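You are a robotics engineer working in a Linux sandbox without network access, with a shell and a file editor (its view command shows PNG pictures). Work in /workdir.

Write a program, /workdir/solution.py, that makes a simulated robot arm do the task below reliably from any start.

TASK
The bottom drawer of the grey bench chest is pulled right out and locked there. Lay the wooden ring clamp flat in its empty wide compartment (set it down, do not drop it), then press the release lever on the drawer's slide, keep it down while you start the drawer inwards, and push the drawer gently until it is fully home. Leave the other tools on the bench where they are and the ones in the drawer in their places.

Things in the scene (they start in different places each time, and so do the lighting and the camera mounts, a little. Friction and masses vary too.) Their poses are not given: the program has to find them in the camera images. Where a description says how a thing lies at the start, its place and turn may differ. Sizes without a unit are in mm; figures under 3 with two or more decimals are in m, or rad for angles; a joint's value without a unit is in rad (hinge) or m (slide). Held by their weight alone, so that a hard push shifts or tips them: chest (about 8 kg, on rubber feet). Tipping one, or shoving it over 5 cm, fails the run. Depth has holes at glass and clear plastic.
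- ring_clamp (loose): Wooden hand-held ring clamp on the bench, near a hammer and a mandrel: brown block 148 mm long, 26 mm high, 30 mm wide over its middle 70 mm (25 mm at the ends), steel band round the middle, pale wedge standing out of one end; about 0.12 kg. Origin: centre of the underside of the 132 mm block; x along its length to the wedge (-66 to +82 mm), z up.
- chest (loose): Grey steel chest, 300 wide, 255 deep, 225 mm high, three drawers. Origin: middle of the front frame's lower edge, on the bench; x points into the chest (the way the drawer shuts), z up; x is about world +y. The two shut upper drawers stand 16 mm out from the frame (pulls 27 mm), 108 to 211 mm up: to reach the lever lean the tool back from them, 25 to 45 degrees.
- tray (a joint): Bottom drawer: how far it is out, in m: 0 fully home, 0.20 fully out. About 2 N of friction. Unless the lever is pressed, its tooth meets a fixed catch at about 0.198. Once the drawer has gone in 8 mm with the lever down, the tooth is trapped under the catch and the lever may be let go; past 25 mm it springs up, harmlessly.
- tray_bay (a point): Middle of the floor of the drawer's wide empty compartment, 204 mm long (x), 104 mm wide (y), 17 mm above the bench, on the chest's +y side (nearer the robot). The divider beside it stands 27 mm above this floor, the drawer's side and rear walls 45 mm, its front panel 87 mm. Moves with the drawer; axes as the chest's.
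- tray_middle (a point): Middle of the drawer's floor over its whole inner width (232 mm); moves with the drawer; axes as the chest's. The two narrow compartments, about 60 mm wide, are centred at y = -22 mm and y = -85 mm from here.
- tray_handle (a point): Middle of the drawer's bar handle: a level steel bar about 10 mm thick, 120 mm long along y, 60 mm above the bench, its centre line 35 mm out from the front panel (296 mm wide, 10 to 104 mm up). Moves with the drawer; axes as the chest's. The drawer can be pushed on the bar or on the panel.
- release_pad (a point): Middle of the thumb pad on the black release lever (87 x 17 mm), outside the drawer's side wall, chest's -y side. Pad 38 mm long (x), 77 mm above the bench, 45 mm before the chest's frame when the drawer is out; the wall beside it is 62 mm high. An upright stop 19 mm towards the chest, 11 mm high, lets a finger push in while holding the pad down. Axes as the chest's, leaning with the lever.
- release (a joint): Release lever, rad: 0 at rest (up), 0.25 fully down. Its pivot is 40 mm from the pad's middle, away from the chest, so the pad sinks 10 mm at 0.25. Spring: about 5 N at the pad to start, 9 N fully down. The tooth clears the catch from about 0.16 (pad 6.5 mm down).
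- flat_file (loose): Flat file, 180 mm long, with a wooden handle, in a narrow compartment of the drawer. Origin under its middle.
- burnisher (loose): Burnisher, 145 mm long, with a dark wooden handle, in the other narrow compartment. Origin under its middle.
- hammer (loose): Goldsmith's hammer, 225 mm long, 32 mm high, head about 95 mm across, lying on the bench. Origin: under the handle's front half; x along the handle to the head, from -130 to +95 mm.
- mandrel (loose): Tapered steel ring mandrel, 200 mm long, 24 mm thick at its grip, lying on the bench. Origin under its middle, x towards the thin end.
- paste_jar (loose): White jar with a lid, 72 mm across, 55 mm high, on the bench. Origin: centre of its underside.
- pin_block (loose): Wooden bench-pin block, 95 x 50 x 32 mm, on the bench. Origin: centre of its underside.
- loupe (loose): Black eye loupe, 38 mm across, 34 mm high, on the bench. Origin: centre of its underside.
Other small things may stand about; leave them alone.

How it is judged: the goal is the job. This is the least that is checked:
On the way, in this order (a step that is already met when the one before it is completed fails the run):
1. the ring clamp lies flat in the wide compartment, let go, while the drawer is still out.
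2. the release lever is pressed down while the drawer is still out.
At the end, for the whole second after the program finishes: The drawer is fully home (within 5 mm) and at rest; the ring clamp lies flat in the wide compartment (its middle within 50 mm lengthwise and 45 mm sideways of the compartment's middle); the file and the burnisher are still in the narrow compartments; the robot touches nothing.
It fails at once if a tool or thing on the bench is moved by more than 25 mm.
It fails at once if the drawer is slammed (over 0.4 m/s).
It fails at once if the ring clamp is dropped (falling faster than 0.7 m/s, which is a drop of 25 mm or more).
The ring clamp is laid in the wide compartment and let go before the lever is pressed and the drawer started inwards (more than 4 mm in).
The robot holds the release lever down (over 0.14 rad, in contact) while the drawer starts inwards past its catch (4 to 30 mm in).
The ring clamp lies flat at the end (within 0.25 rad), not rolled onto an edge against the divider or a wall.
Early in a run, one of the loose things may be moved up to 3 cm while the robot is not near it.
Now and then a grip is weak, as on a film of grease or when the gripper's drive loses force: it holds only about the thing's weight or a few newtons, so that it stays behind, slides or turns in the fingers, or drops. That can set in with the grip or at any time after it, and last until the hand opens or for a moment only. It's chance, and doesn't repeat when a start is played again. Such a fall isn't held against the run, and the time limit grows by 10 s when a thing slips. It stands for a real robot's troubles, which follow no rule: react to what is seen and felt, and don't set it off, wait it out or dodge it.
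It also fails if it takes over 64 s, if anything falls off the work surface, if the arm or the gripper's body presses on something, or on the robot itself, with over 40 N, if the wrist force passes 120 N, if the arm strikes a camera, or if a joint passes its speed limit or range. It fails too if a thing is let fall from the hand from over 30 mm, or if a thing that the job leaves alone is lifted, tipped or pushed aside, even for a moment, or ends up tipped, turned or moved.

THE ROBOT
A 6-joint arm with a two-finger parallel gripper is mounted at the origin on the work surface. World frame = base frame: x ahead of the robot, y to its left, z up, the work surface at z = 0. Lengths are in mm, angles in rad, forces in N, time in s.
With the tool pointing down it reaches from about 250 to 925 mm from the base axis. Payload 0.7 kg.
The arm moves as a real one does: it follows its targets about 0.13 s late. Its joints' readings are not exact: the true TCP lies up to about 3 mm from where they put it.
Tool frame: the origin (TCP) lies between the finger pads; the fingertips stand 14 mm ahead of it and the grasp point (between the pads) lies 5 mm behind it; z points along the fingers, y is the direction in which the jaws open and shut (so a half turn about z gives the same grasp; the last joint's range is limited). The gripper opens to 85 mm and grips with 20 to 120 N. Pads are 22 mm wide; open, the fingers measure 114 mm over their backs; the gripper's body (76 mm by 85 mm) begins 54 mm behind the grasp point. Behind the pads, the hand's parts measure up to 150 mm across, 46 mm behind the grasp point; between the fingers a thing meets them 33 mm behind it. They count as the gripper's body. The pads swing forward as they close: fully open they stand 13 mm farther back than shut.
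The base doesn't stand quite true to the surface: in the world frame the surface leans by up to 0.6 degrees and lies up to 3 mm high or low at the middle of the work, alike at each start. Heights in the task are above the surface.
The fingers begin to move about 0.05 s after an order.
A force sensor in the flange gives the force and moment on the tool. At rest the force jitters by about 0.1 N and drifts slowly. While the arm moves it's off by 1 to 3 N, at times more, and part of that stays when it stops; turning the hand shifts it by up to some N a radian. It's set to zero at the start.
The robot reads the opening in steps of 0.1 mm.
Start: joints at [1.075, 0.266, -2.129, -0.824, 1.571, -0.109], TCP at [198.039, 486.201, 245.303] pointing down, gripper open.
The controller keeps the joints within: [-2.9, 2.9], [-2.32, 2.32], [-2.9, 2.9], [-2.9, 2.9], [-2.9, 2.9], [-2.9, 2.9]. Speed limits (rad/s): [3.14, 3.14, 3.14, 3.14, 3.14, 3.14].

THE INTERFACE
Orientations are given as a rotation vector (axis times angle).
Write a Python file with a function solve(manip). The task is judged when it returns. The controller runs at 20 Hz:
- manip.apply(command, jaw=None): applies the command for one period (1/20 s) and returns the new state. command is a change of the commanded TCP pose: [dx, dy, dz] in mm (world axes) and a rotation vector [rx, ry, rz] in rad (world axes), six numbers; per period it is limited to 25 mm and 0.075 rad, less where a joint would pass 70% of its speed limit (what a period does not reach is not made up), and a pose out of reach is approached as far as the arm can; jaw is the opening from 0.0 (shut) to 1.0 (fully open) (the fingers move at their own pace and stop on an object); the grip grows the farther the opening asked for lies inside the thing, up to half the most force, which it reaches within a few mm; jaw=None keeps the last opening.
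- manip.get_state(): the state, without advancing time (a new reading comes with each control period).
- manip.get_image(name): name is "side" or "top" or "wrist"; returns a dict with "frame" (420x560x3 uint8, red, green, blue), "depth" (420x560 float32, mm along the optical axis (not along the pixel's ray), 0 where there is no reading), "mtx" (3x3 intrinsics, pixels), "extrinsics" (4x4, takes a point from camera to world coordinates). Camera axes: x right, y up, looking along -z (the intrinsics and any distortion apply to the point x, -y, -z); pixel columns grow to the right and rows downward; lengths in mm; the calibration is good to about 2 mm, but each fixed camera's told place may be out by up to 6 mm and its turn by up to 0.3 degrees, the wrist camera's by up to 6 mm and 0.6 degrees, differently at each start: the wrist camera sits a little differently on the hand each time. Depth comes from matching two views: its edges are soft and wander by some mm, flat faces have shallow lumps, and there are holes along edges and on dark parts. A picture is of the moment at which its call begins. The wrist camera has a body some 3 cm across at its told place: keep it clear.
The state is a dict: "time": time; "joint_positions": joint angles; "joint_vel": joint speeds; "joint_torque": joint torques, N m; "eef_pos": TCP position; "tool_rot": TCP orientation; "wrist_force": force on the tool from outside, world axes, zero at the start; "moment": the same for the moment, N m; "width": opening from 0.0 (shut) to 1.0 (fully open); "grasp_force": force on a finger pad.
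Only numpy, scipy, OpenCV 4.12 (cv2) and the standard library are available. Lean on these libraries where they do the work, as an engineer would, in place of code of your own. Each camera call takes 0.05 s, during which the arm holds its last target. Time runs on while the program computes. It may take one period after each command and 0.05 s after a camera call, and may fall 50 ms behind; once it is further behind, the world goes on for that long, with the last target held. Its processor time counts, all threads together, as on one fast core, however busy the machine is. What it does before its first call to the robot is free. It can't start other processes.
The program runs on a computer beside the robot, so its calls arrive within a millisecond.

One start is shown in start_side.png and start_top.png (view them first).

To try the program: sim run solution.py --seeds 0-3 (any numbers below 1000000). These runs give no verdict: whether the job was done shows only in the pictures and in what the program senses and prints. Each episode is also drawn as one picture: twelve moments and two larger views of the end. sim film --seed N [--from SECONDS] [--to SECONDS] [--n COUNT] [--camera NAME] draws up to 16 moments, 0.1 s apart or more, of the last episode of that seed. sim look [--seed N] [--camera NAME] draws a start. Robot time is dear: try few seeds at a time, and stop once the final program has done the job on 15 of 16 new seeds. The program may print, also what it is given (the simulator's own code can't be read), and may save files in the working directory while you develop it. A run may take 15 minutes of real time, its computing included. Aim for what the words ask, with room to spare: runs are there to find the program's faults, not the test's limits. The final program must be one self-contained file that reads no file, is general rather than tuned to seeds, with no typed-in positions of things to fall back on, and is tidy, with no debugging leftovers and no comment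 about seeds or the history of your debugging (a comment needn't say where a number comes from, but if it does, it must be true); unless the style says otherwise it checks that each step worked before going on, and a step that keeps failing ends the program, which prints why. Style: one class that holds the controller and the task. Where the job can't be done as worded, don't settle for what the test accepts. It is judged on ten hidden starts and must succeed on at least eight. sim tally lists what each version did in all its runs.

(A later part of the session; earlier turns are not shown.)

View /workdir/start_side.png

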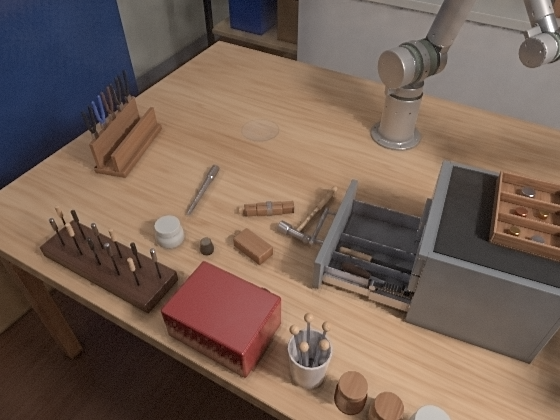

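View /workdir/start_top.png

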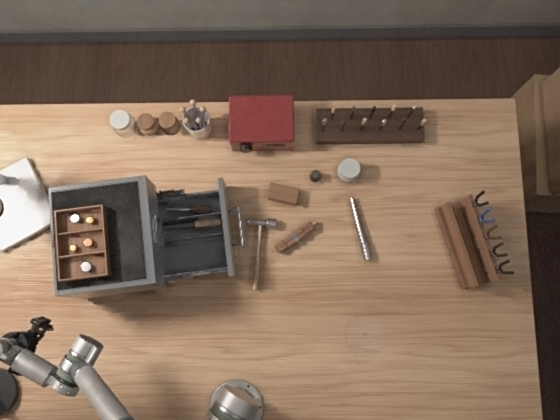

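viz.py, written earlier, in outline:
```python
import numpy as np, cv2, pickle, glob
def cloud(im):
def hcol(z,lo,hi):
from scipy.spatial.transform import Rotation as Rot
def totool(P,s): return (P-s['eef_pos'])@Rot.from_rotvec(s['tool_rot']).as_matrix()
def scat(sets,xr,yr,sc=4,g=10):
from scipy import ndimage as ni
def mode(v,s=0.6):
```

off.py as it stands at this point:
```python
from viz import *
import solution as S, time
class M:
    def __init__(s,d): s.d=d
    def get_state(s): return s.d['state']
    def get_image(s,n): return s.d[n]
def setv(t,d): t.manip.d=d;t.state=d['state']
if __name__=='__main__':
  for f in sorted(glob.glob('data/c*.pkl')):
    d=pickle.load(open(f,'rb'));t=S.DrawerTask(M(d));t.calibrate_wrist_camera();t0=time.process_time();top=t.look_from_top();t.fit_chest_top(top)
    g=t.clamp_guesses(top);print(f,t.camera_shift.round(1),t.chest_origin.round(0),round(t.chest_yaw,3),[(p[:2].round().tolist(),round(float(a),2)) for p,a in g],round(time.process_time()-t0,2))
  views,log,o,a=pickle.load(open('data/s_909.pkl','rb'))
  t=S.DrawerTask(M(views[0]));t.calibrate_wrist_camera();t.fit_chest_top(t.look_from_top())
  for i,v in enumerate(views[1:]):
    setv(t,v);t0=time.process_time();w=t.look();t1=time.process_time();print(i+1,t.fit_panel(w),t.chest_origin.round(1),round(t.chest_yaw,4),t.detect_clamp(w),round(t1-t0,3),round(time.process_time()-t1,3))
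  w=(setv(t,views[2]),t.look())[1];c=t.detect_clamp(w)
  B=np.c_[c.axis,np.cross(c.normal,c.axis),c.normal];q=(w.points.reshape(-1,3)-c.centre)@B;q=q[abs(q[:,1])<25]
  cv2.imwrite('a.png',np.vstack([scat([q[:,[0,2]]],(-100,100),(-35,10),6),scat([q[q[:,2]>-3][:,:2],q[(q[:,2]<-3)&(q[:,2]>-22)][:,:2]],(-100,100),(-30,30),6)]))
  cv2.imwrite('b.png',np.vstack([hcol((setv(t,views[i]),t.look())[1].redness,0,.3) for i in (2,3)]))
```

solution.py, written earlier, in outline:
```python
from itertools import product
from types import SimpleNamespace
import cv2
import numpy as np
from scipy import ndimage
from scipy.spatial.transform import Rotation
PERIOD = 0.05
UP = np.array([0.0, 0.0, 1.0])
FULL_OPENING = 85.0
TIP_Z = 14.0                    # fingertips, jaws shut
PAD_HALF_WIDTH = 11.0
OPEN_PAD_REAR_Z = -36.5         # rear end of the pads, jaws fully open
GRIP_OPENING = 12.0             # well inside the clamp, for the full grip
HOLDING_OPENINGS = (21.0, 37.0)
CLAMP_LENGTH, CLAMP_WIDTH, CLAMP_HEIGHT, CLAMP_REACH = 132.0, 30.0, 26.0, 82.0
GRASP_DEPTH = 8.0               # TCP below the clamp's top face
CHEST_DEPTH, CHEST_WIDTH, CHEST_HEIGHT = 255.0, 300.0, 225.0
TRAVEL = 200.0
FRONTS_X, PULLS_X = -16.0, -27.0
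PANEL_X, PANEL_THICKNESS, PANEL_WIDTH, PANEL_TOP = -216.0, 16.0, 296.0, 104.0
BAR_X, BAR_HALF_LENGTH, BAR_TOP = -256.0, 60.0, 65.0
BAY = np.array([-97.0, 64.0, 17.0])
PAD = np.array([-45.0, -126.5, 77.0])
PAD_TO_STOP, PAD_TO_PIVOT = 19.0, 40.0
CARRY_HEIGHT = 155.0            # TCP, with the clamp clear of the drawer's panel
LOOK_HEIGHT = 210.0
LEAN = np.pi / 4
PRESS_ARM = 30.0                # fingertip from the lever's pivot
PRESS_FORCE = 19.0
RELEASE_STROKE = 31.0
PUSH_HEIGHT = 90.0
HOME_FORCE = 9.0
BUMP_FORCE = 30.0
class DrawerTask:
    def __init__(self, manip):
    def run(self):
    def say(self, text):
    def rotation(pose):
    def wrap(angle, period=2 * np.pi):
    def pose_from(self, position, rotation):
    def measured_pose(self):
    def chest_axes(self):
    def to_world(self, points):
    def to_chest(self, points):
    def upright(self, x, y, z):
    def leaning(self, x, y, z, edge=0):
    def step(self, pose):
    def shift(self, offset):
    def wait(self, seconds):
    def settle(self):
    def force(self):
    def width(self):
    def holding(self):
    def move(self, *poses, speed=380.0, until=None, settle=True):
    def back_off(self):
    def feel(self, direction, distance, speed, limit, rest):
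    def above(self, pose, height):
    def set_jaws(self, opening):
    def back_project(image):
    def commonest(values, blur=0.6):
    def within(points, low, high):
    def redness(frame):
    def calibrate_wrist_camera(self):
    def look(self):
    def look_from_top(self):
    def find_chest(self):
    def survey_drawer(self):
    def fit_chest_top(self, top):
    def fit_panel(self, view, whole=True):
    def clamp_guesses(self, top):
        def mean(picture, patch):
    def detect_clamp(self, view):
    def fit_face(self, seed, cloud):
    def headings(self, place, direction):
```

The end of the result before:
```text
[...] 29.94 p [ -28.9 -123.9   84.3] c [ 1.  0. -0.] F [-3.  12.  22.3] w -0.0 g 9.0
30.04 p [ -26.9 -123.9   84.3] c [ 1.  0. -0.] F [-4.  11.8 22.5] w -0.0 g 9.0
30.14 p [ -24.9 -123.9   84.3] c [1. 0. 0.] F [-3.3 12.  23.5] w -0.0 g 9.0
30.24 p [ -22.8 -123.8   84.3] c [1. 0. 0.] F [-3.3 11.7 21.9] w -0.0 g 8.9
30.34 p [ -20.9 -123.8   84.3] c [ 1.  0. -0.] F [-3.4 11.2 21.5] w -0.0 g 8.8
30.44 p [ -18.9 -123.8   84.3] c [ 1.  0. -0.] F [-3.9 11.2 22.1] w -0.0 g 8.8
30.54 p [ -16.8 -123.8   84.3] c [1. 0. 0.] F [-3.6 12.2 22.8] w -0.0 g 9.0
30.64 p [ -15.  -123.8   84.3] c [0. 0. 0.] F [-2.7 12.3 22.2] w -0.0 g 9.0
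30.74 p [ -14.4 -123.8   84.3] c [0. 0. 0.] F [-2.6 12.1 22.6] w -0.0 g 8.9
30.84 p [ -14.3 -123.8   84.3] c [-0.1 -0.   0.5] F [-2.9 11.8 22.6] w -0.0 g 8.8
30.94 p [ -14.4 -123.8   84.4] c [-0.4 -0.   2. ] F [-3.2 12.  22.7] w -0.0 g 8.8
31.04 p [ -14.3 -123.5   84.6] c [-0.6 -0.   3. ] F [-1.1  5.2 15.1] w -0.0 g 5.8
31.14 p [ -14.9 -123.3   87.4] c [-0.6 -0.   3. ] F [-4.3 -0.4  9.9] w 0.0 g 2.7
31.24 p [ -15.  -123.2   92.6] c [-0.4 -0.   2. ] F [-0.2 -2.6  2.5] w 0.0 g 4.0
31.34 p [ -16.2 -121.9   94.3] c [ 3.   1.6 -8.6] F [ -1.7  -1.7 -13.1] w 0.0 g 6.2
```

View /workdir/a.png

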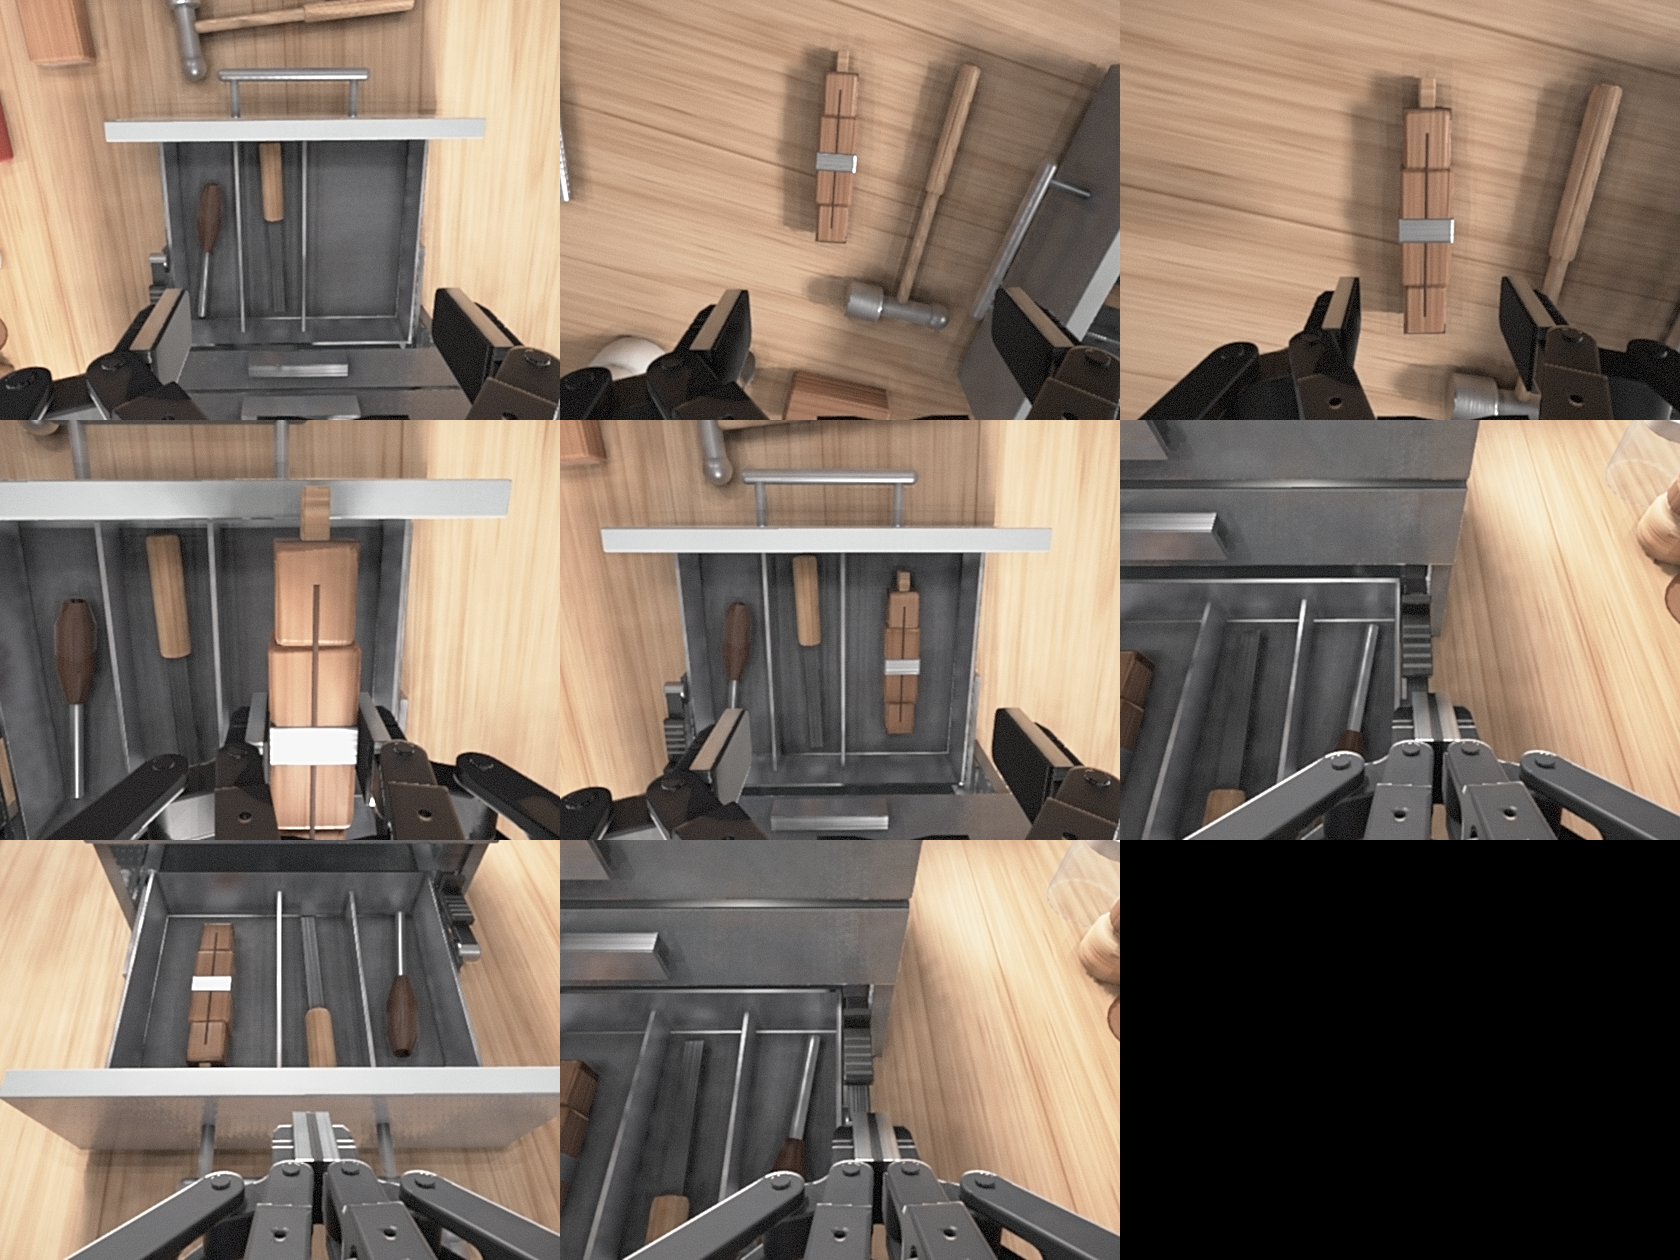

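```bash
cd /workdir; cat > lg2.py <<'E'
from viz import *
import solution as S
from off import M,setv
views,log=pickle.load(open('data/r_87909.pkl','rb'))
O=np.array([513.7,204.3,2.3]);R=Rot.from_euler('z',1.527).as_matrix()
cmd=log[0][0]['eef_pos']+np.cumsum([l[1][:3] for l in log],0)
T=np.array([l[0]['time'] for l in log])
for t0,t1,tr in((20.4,23,20.3),(28.2,30.2,28.1)):
    r=log[np.argmin(abs(T-tr))][0]
    for i in np.flatnonzero((T>t0)&(T<t1))[::2]:
        s=log[i][0];F=(s['wrist_force']-r['wrist_force'])@R;Mo=(s['moment']-r['moment'])@R*1000
        print('%.2f'%T[i],((s['eef_pos']-O)@R).round(1),((cmd[i]-O)@R).round(1),F.round(1),Mo.round(),'res',(Mo-np.cross(np.array([.707,0,-.707])*165,F)).round(),s['joint_positions'].round(4))
w=[v for v in views if 'wrist' in v]
t=S.DrawerTask(M(w[0]));t.calibrate_wrist_camera();t.chest_origin=O;t.chest_yaw=1.527
Q=[]
for i in (6,8):
    setv(t,w[i]);q=t.to_chest(t.look().points).reshape(-1,3);print(t.find_pad());Q.append(q)
im=np.hstack([cv2.resize(w[i]['wrist']['frame'][120:300,250:350,::-1],None,fx=4,fy=4,interpolation=cv2.INTER_CUBIC) for i in (6,8)]+[cv2.resize(w[7]['wrist']['frame'][20:200,400:500,::-1],None,fx=4,fy=4,interpolation=cv2.INTER_CUBIC)])
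cv2.imwrite('a.png',np.vstack([im,scat([q[abs(q[:,1]+125)<5][:,[0,2]] for q in Q],(-100,20),(50,115),10)]))
E
python3 lg2.py
```

View /workdir/a.png

```text
20.44 [ -56.5 -123.8   94. ] [ -57.1 -123.9   91.9] [ 0.3 -0.6  0.1] [-16.  18.   8.] res [53. 68. 77.] [-0.0916  0.8217 -1.9577 -1.1596  2.3564 -1.6398]
20.54 [ -56.5 -123.8   92.7] [ -57.1 -123.9   90.5] [-1.8  1.3  4.5] [ 267. -300.  225.] res [116.  18.  74.] [-0.0917  0.8247 -1.9577 -1.1629  2.357  -1.6398]
20.64 [ -56.2 -123.9   92. ] [ -57.1 -123.9   89.2] [0.6 3.6 5.9] [ 600. -912.  540.] res [ 183. -159.  123.] [-0.0916  0.8271 -1.9577 -1.1661  2.3585 -1.6398]
20.74 [ -56.  -124.    91.1] [ -57.1 -123.9   88.1] [2.5 5.6 7.4] [  759. -1335.   691.] res [ 105. -177.   37.] [-0.0915  0.8295 -1.9578 -1.1689  2.36   -1.6397]
20.84 [ -55.7 -124.    90.4] [ -57.1 -123.9   87.1] [4.6 6.4 9.7] [  917. -1869.   814.] res [ 175. -199.   72.] [-0.0915  0.8318 -1.9578 -1.1715  2.3615 -1.6397]
20.94 [ -55.6 -124.1   89.8] [ -57.1 -123.9   86.3] [ 4.   9.6 12.9] [ 1306. -2277.  1212.] res [ 184. -310.   91.] [-0.0915  0.8336 -1.9577 -1.174   2.3627 -1.6398]
21.04 [ -55.5 -124.2   89.7] [ -57.1 -123.9   85.9] [ 3.  12.4 16.4] [ 1728. -2530.  1585.] res [ 276. -258.  133.] [-0.0915  0.8346 -1.9577 -1.1759  2.3635 -1.6394]
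21.14 [ -55.4 -124.3   89.5] [ -57.1 -123.9   85.7] [ 2.5 14.2 18.5] [ 1978. -2690.  1821.] res [ 327. -244.  169.] [-0.0915  0.8352 -1.9578 -1.177   2.3639 -1.6394]
21.24 [ -55.3 -124.3   89.4] [ -55.1 -123.9   85.7] [-0.4 15.5 19.9] [ 2218. -2475.  2012.] res [ 413. -194.  208.] [-0.0914  0.8356 -1.9578 -1.178   2.3638 -1.6386]
21.34 [ -55.  -124.5   89.2] [ -53.1 -123.9   85.7] [-7.8 18.5 21.4] [ 2595. -1589.  2393.] res [432.  -4. 230.] [-0.0907  0.8364 -1.9578 -1.1809  2.363  -1.6352]
21.44 [ -54.5 -124.9   89.2] [ -51.1 -123.9   85.8] [-10.1  12.1  18.3] [1673. -841. 1526.] res [260. 112. 114.] [-0.0894  0.8375 -1.9577 -1.1864  2.3611 -1.6312]
21.54 [ -53.8 -125.3   89.1] [ -49.1 -123.9   85.6] [-9.9  6.1 15.1] [ 759. -421.  724.] res [ 47. 175.  12.] [-0.0878  0.8387 -1.9576 -1.1915  2.3599 -1.6269]
21.64 [ -52.5 -125.5   89. ] [ -47.1 -123.9   85.2] [-12.4   2.4  14.2] [332. -86. 300.] res [ 53. 125.  20.] [-0.0857  0.8404 -1.9575 -1.1973  2.3593 -1.6225]
21.74 [ -50.9 -125.7   88.8] [ -45.1 -123.9   84.8] [-11.8   0.5  14.8] [  85. -237.   79.] res [ 22. 114.  16.] [-0.0831  0.8422 -1.9574 -1.2031  2.3593 -1.618 ]
21.84 [ -49.3 -125.7   88.6] [ -43.1 -123.9   84.5] [-13.5   0.9  17.7] [ 189. -181.  177.] res [ 87. 309.  76.] [-0.0804  0.8441 -1.9573 -1.2086  2.3593 -1.6135]
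21.94 [ -47.4 -125.9   88.4] [ -41.1 -123.9   84.3] [-11.8   0.6  16.6] [ 120. -275.   99.] res [ 47. 287.  26.] [-0.0774  0.8459 -1.9567 -1.2132  2.3594 -1.609 ]
22.04 [ -45.3 -125.9   88.1] [ -39.1 -123.9   84. ] [-12.9   0.9  16.7] [  72. -231.   70.] res [-31. 222. -32.] [-0.0742  0.8477 -1.9561 -1.2178  2.3593 -1.6045]
22.14 [ -43.4 -125.9   87.9] [ -37.1 -123.9   83.8] [-13.2  -0.1  15.8] [  40. -120.   30.] res [ 54. 185.  44.] [-0.071   0.8496 -1.9555 -1.2222  2.3592 -1.6   ]
22.24 [ -41.3 -125.9   87.6] [ -35.1 -123.9   83.4] [-11.7   0.7  15.8] [   6. -291.   -3.] res [-78. 184. -86.] [-0.0677  0.8515 -1.9551 -1.2266  2.3593 -1.5955]
22.34 [ -39.2 -125.8   87.1] [ -33.1 -123.9   83.1] [-11.   -0.5  13.8] [ -30. -146.  -12.] res [ 26. 179.  44.] [-0.0643  0.8537 -1.9545 -1.2312  2.3593 -1.5909]
22.44 [ -36.7 -125.2   86. ] [ -31.1 -123.9   82.6] [-2.4 -1.9  3.9] [-340. -143. -317.] res [-119.   27.  -96.] [-0.0604  0.8564 -1.9542 -1.2344  2.3593 -1.5865]
22.54 [ -33.4 -124.1   84.1] [ -29.1 -123.9   81.9] [-1.9 -4.   4.9] [-562. -363. -513.] res [-100.  -21.  -51.] [-0.0552  0.8604 -1.9541 -1.238   2.3594 -1.5821]
22.64 [ -31.  -123.9   83.5] [ -27.1 -123.9   81.9] [-2.5 -3.3  5. ] [-565. -354. -480.] res [-177.  -62.  -92.] [-0.0513  0.8632 -1.9534 -1.2432  2.3594 -1.5775]
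22.74 [ -29.  -123.9   83.3] [ -26.1 -123.9   81.9] [-2.1 -3.9  5.5] [-569. -395. -487.] res [-108.    1.  -27.] [-0.0481  0.8648 -1.9527 -1.2473  2.3594 -1.5732]
22.84 [ -27.6 -123.9   83.4] [ -26.1 -123.9   81.9] [-1.  -4.4  5.4] [-569. -479. -505.] res [-57.  38.   6.] [-0.046   0.8655 -1.9523 -1.2494  2.3595 -1.5708]
22.94 [ -27.4 -123.9   83.4] [ -26.1 -123.9   82. ] [-1.4 -4.   5.6] [-559. -427. -508.] res [-94.  63. -42.] [-0.0456  0.8656 -1.9522 -1.2498  2.3594 -1.5702]
28.24 [ -45.3 -123.6   88.3] [ -45.8 -124.    86.5] [-0.4  1.  -0.6] [ 16.  -2. -11.] res [-100. -114. -127.] [-0.0737  0.8408 -1.9559 -1.1941  2.3571 -1.6144]
28.34 [ -45.  -123.8   87.8] [ -45.8 -124.    85.2] [-1.4  5.2  8. ] [ 675. -731.  591.] res [ 65.  30. -19.] [-0.0736  0.8431 -1.9559 -1.1981  2.3589 -1.6143]
28.44 [ -44.9 -123.8   87.1] [ -45.8 -124.    84.2] [-0.3  6.2  8.7] [  780. -1098.   689.] res [  59. -116.  -32.] [-0.0737  0.8452 -1.956  -1.2007  2.3601 -1.6143]
28.54 [ -44.7 -123.8   86.3] [ -45.8 -124.    83.3] [0.8 6.1 9.5] [  852. -1425.   744.] res [ 140. -219.   32.] [-0.0736  0.8473 -1.956  -1.203   2.3611 -1.6143]
28.64 [ -44.6 -123.8   85.6] [ -45.8 -124.    82.5] [ 1.9  6.3 10.1] [  864. -1590.   769.] res [ 133. -188.   38.] [-0.0736  0.849  -1.956  -1.205   2.3618 -1.6143]
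28.74 [ -44.6 -123.8   84.9] [ -45.8 -124.    81.7] [ 2.4  6.7 10.7] [  883. -1628.   759.] res [  99. -101.  -26.] [-0.0736  0.8507 -1.9559 -1.207   2.3617 -1.6144]
28.84 [ -44.5 -123.9   84.4] [ -45.8 -124.    81. ] [ 0.5  8.9 13.7] [ 1173. -1792.  1043.] res [ 137. -143.    8.] [-0.0736  0.8523 -1.9559 -1.2091  2.3623 -1.6144]
28.94 [ -44.5 -124.    84.2] [ -45.8 -124.    80.7] [-1.7 11.7 17.9] [ 1604. -1967.  1454.] res [236. -84.  87.] [-0.0736  0.8531 -1.956  -1.2108  2.3627 -1.6142]
29.04 [ -44.4 -124.    84.2] [ -44.8 -124.    80.6] [-2.  13.3 18.8] [ 1798. -2109.  1636.] res [ 243. -150.   81.] [-0.0736  0.8534 -1.956  -1.2117  2.3632 -1.614 ]
29.14 [ -44.2 -124.2   84.1] [ -42.8 -124.    80.7] [-3.7 15.1 20.2] [ 2112. -2102.  1931.] res [ 353. -178.  172.] [-0.0734  0.854  -1.956  -1.2135  2.3634 -1.6117]
29.24 [ -42.7 -124.1   84.2] [ -40.8 -124.    80.8] [-3.2 14.3 19. ] [ 1954. -2165.  1764.] res [ 287. -317.   97.] [-0.071   0.855  -1.956  -1.2171  2.3637 -1.6078]
29.34 [ -40.8 -124.    84.2] [ -38.8 -124.    80.8] [-2.1 12.3 19.1] [ 1644. -2085.  1509.] res [214. -99.  78.] [-0.0679  0.856  -1.9559 -1.2214  2.3636 -1.6035]
29.44 [ -38.9 -123.9   84.2] [ -36.8 -124.    80.8] [-2.5 10.3 18.3] [ 1386. -2025.  1261.] res [ 183. -186.   58.] [-0.0649  0.8572 -1.9559 -1.2259  2.3635 -1.5991]
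29.54 [ -37.  -123.9   84.2] [ -34.8 -124.    80.7] [-1.7 10.2 17.6] [ 1285. -1990.  1170.] res [  92. -131.  -24.] [-0.0619  0.8585 -1.9558 -1.2305  2.3636 -1.5946]
29.64 [ -35.  -123.9   84.2] [ -32.8 -124.    80.7] [-2.5 10.2 17.5] [ 1391. -2056.  1260.] res [ 203. -304.   72.] [-0.0587  0.8598 -1.9552 -1.2344  2.3636 -1.5901]
29.74 [ -32.9 -123.9   84.2] [ -30.8 -124.    80.6] [-2.   9.9 18.7] [ 1413. -2101.  1268.] res [ 258. -145.  113.] [-0.0554  0.8612 -1.9546 -1.2385  2.3639 -1.5856]
29.84 [ -30.9 -123.9   84.2] [ -28.8 -124.    80.6] [-2.4 10.7 19.2] [ 1437. -2138.  1298.] res [ 190. -184.   51.] [-0.0522  0.8626 -1.954  -1.2426  2.3641 -1.581 ]
29.94 [ -28.9 -123.9   84.3] [ -26.8 -124.    80.6] [-2.2 10.7 18.8] [ 1452. -2123.  1337.] res [ 207. -189.   92.] [-0.0491  0.8639 -1.9534 -1.2465  2.3642 -1.5765]
30.04 [ -26.9 -123.9   84.3] [ -24.8 -124.    80.6] [-3.3 10.5 19. ] [ 1441. -2101.  1290.] res [ 215. -263.   64.] [-0.0458  0.8652 -1.9528 -1.2503  2.3642 -1.572 ]
30.14 [ -24.9 -123.9   84.3] [ -22.8 -124.    80.6] [-2.5 10.7 20. ] [ 1451. -2162.  1301.] res [ 199. -122.   48.] [-0.0427  0.8664 -1.9521 -1.2542  2.3642 -1.5675]
[ -44.94187604 -123.91830114   77.15953439]
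[ -33.60648786 -124.06542076   72.46806393]
```

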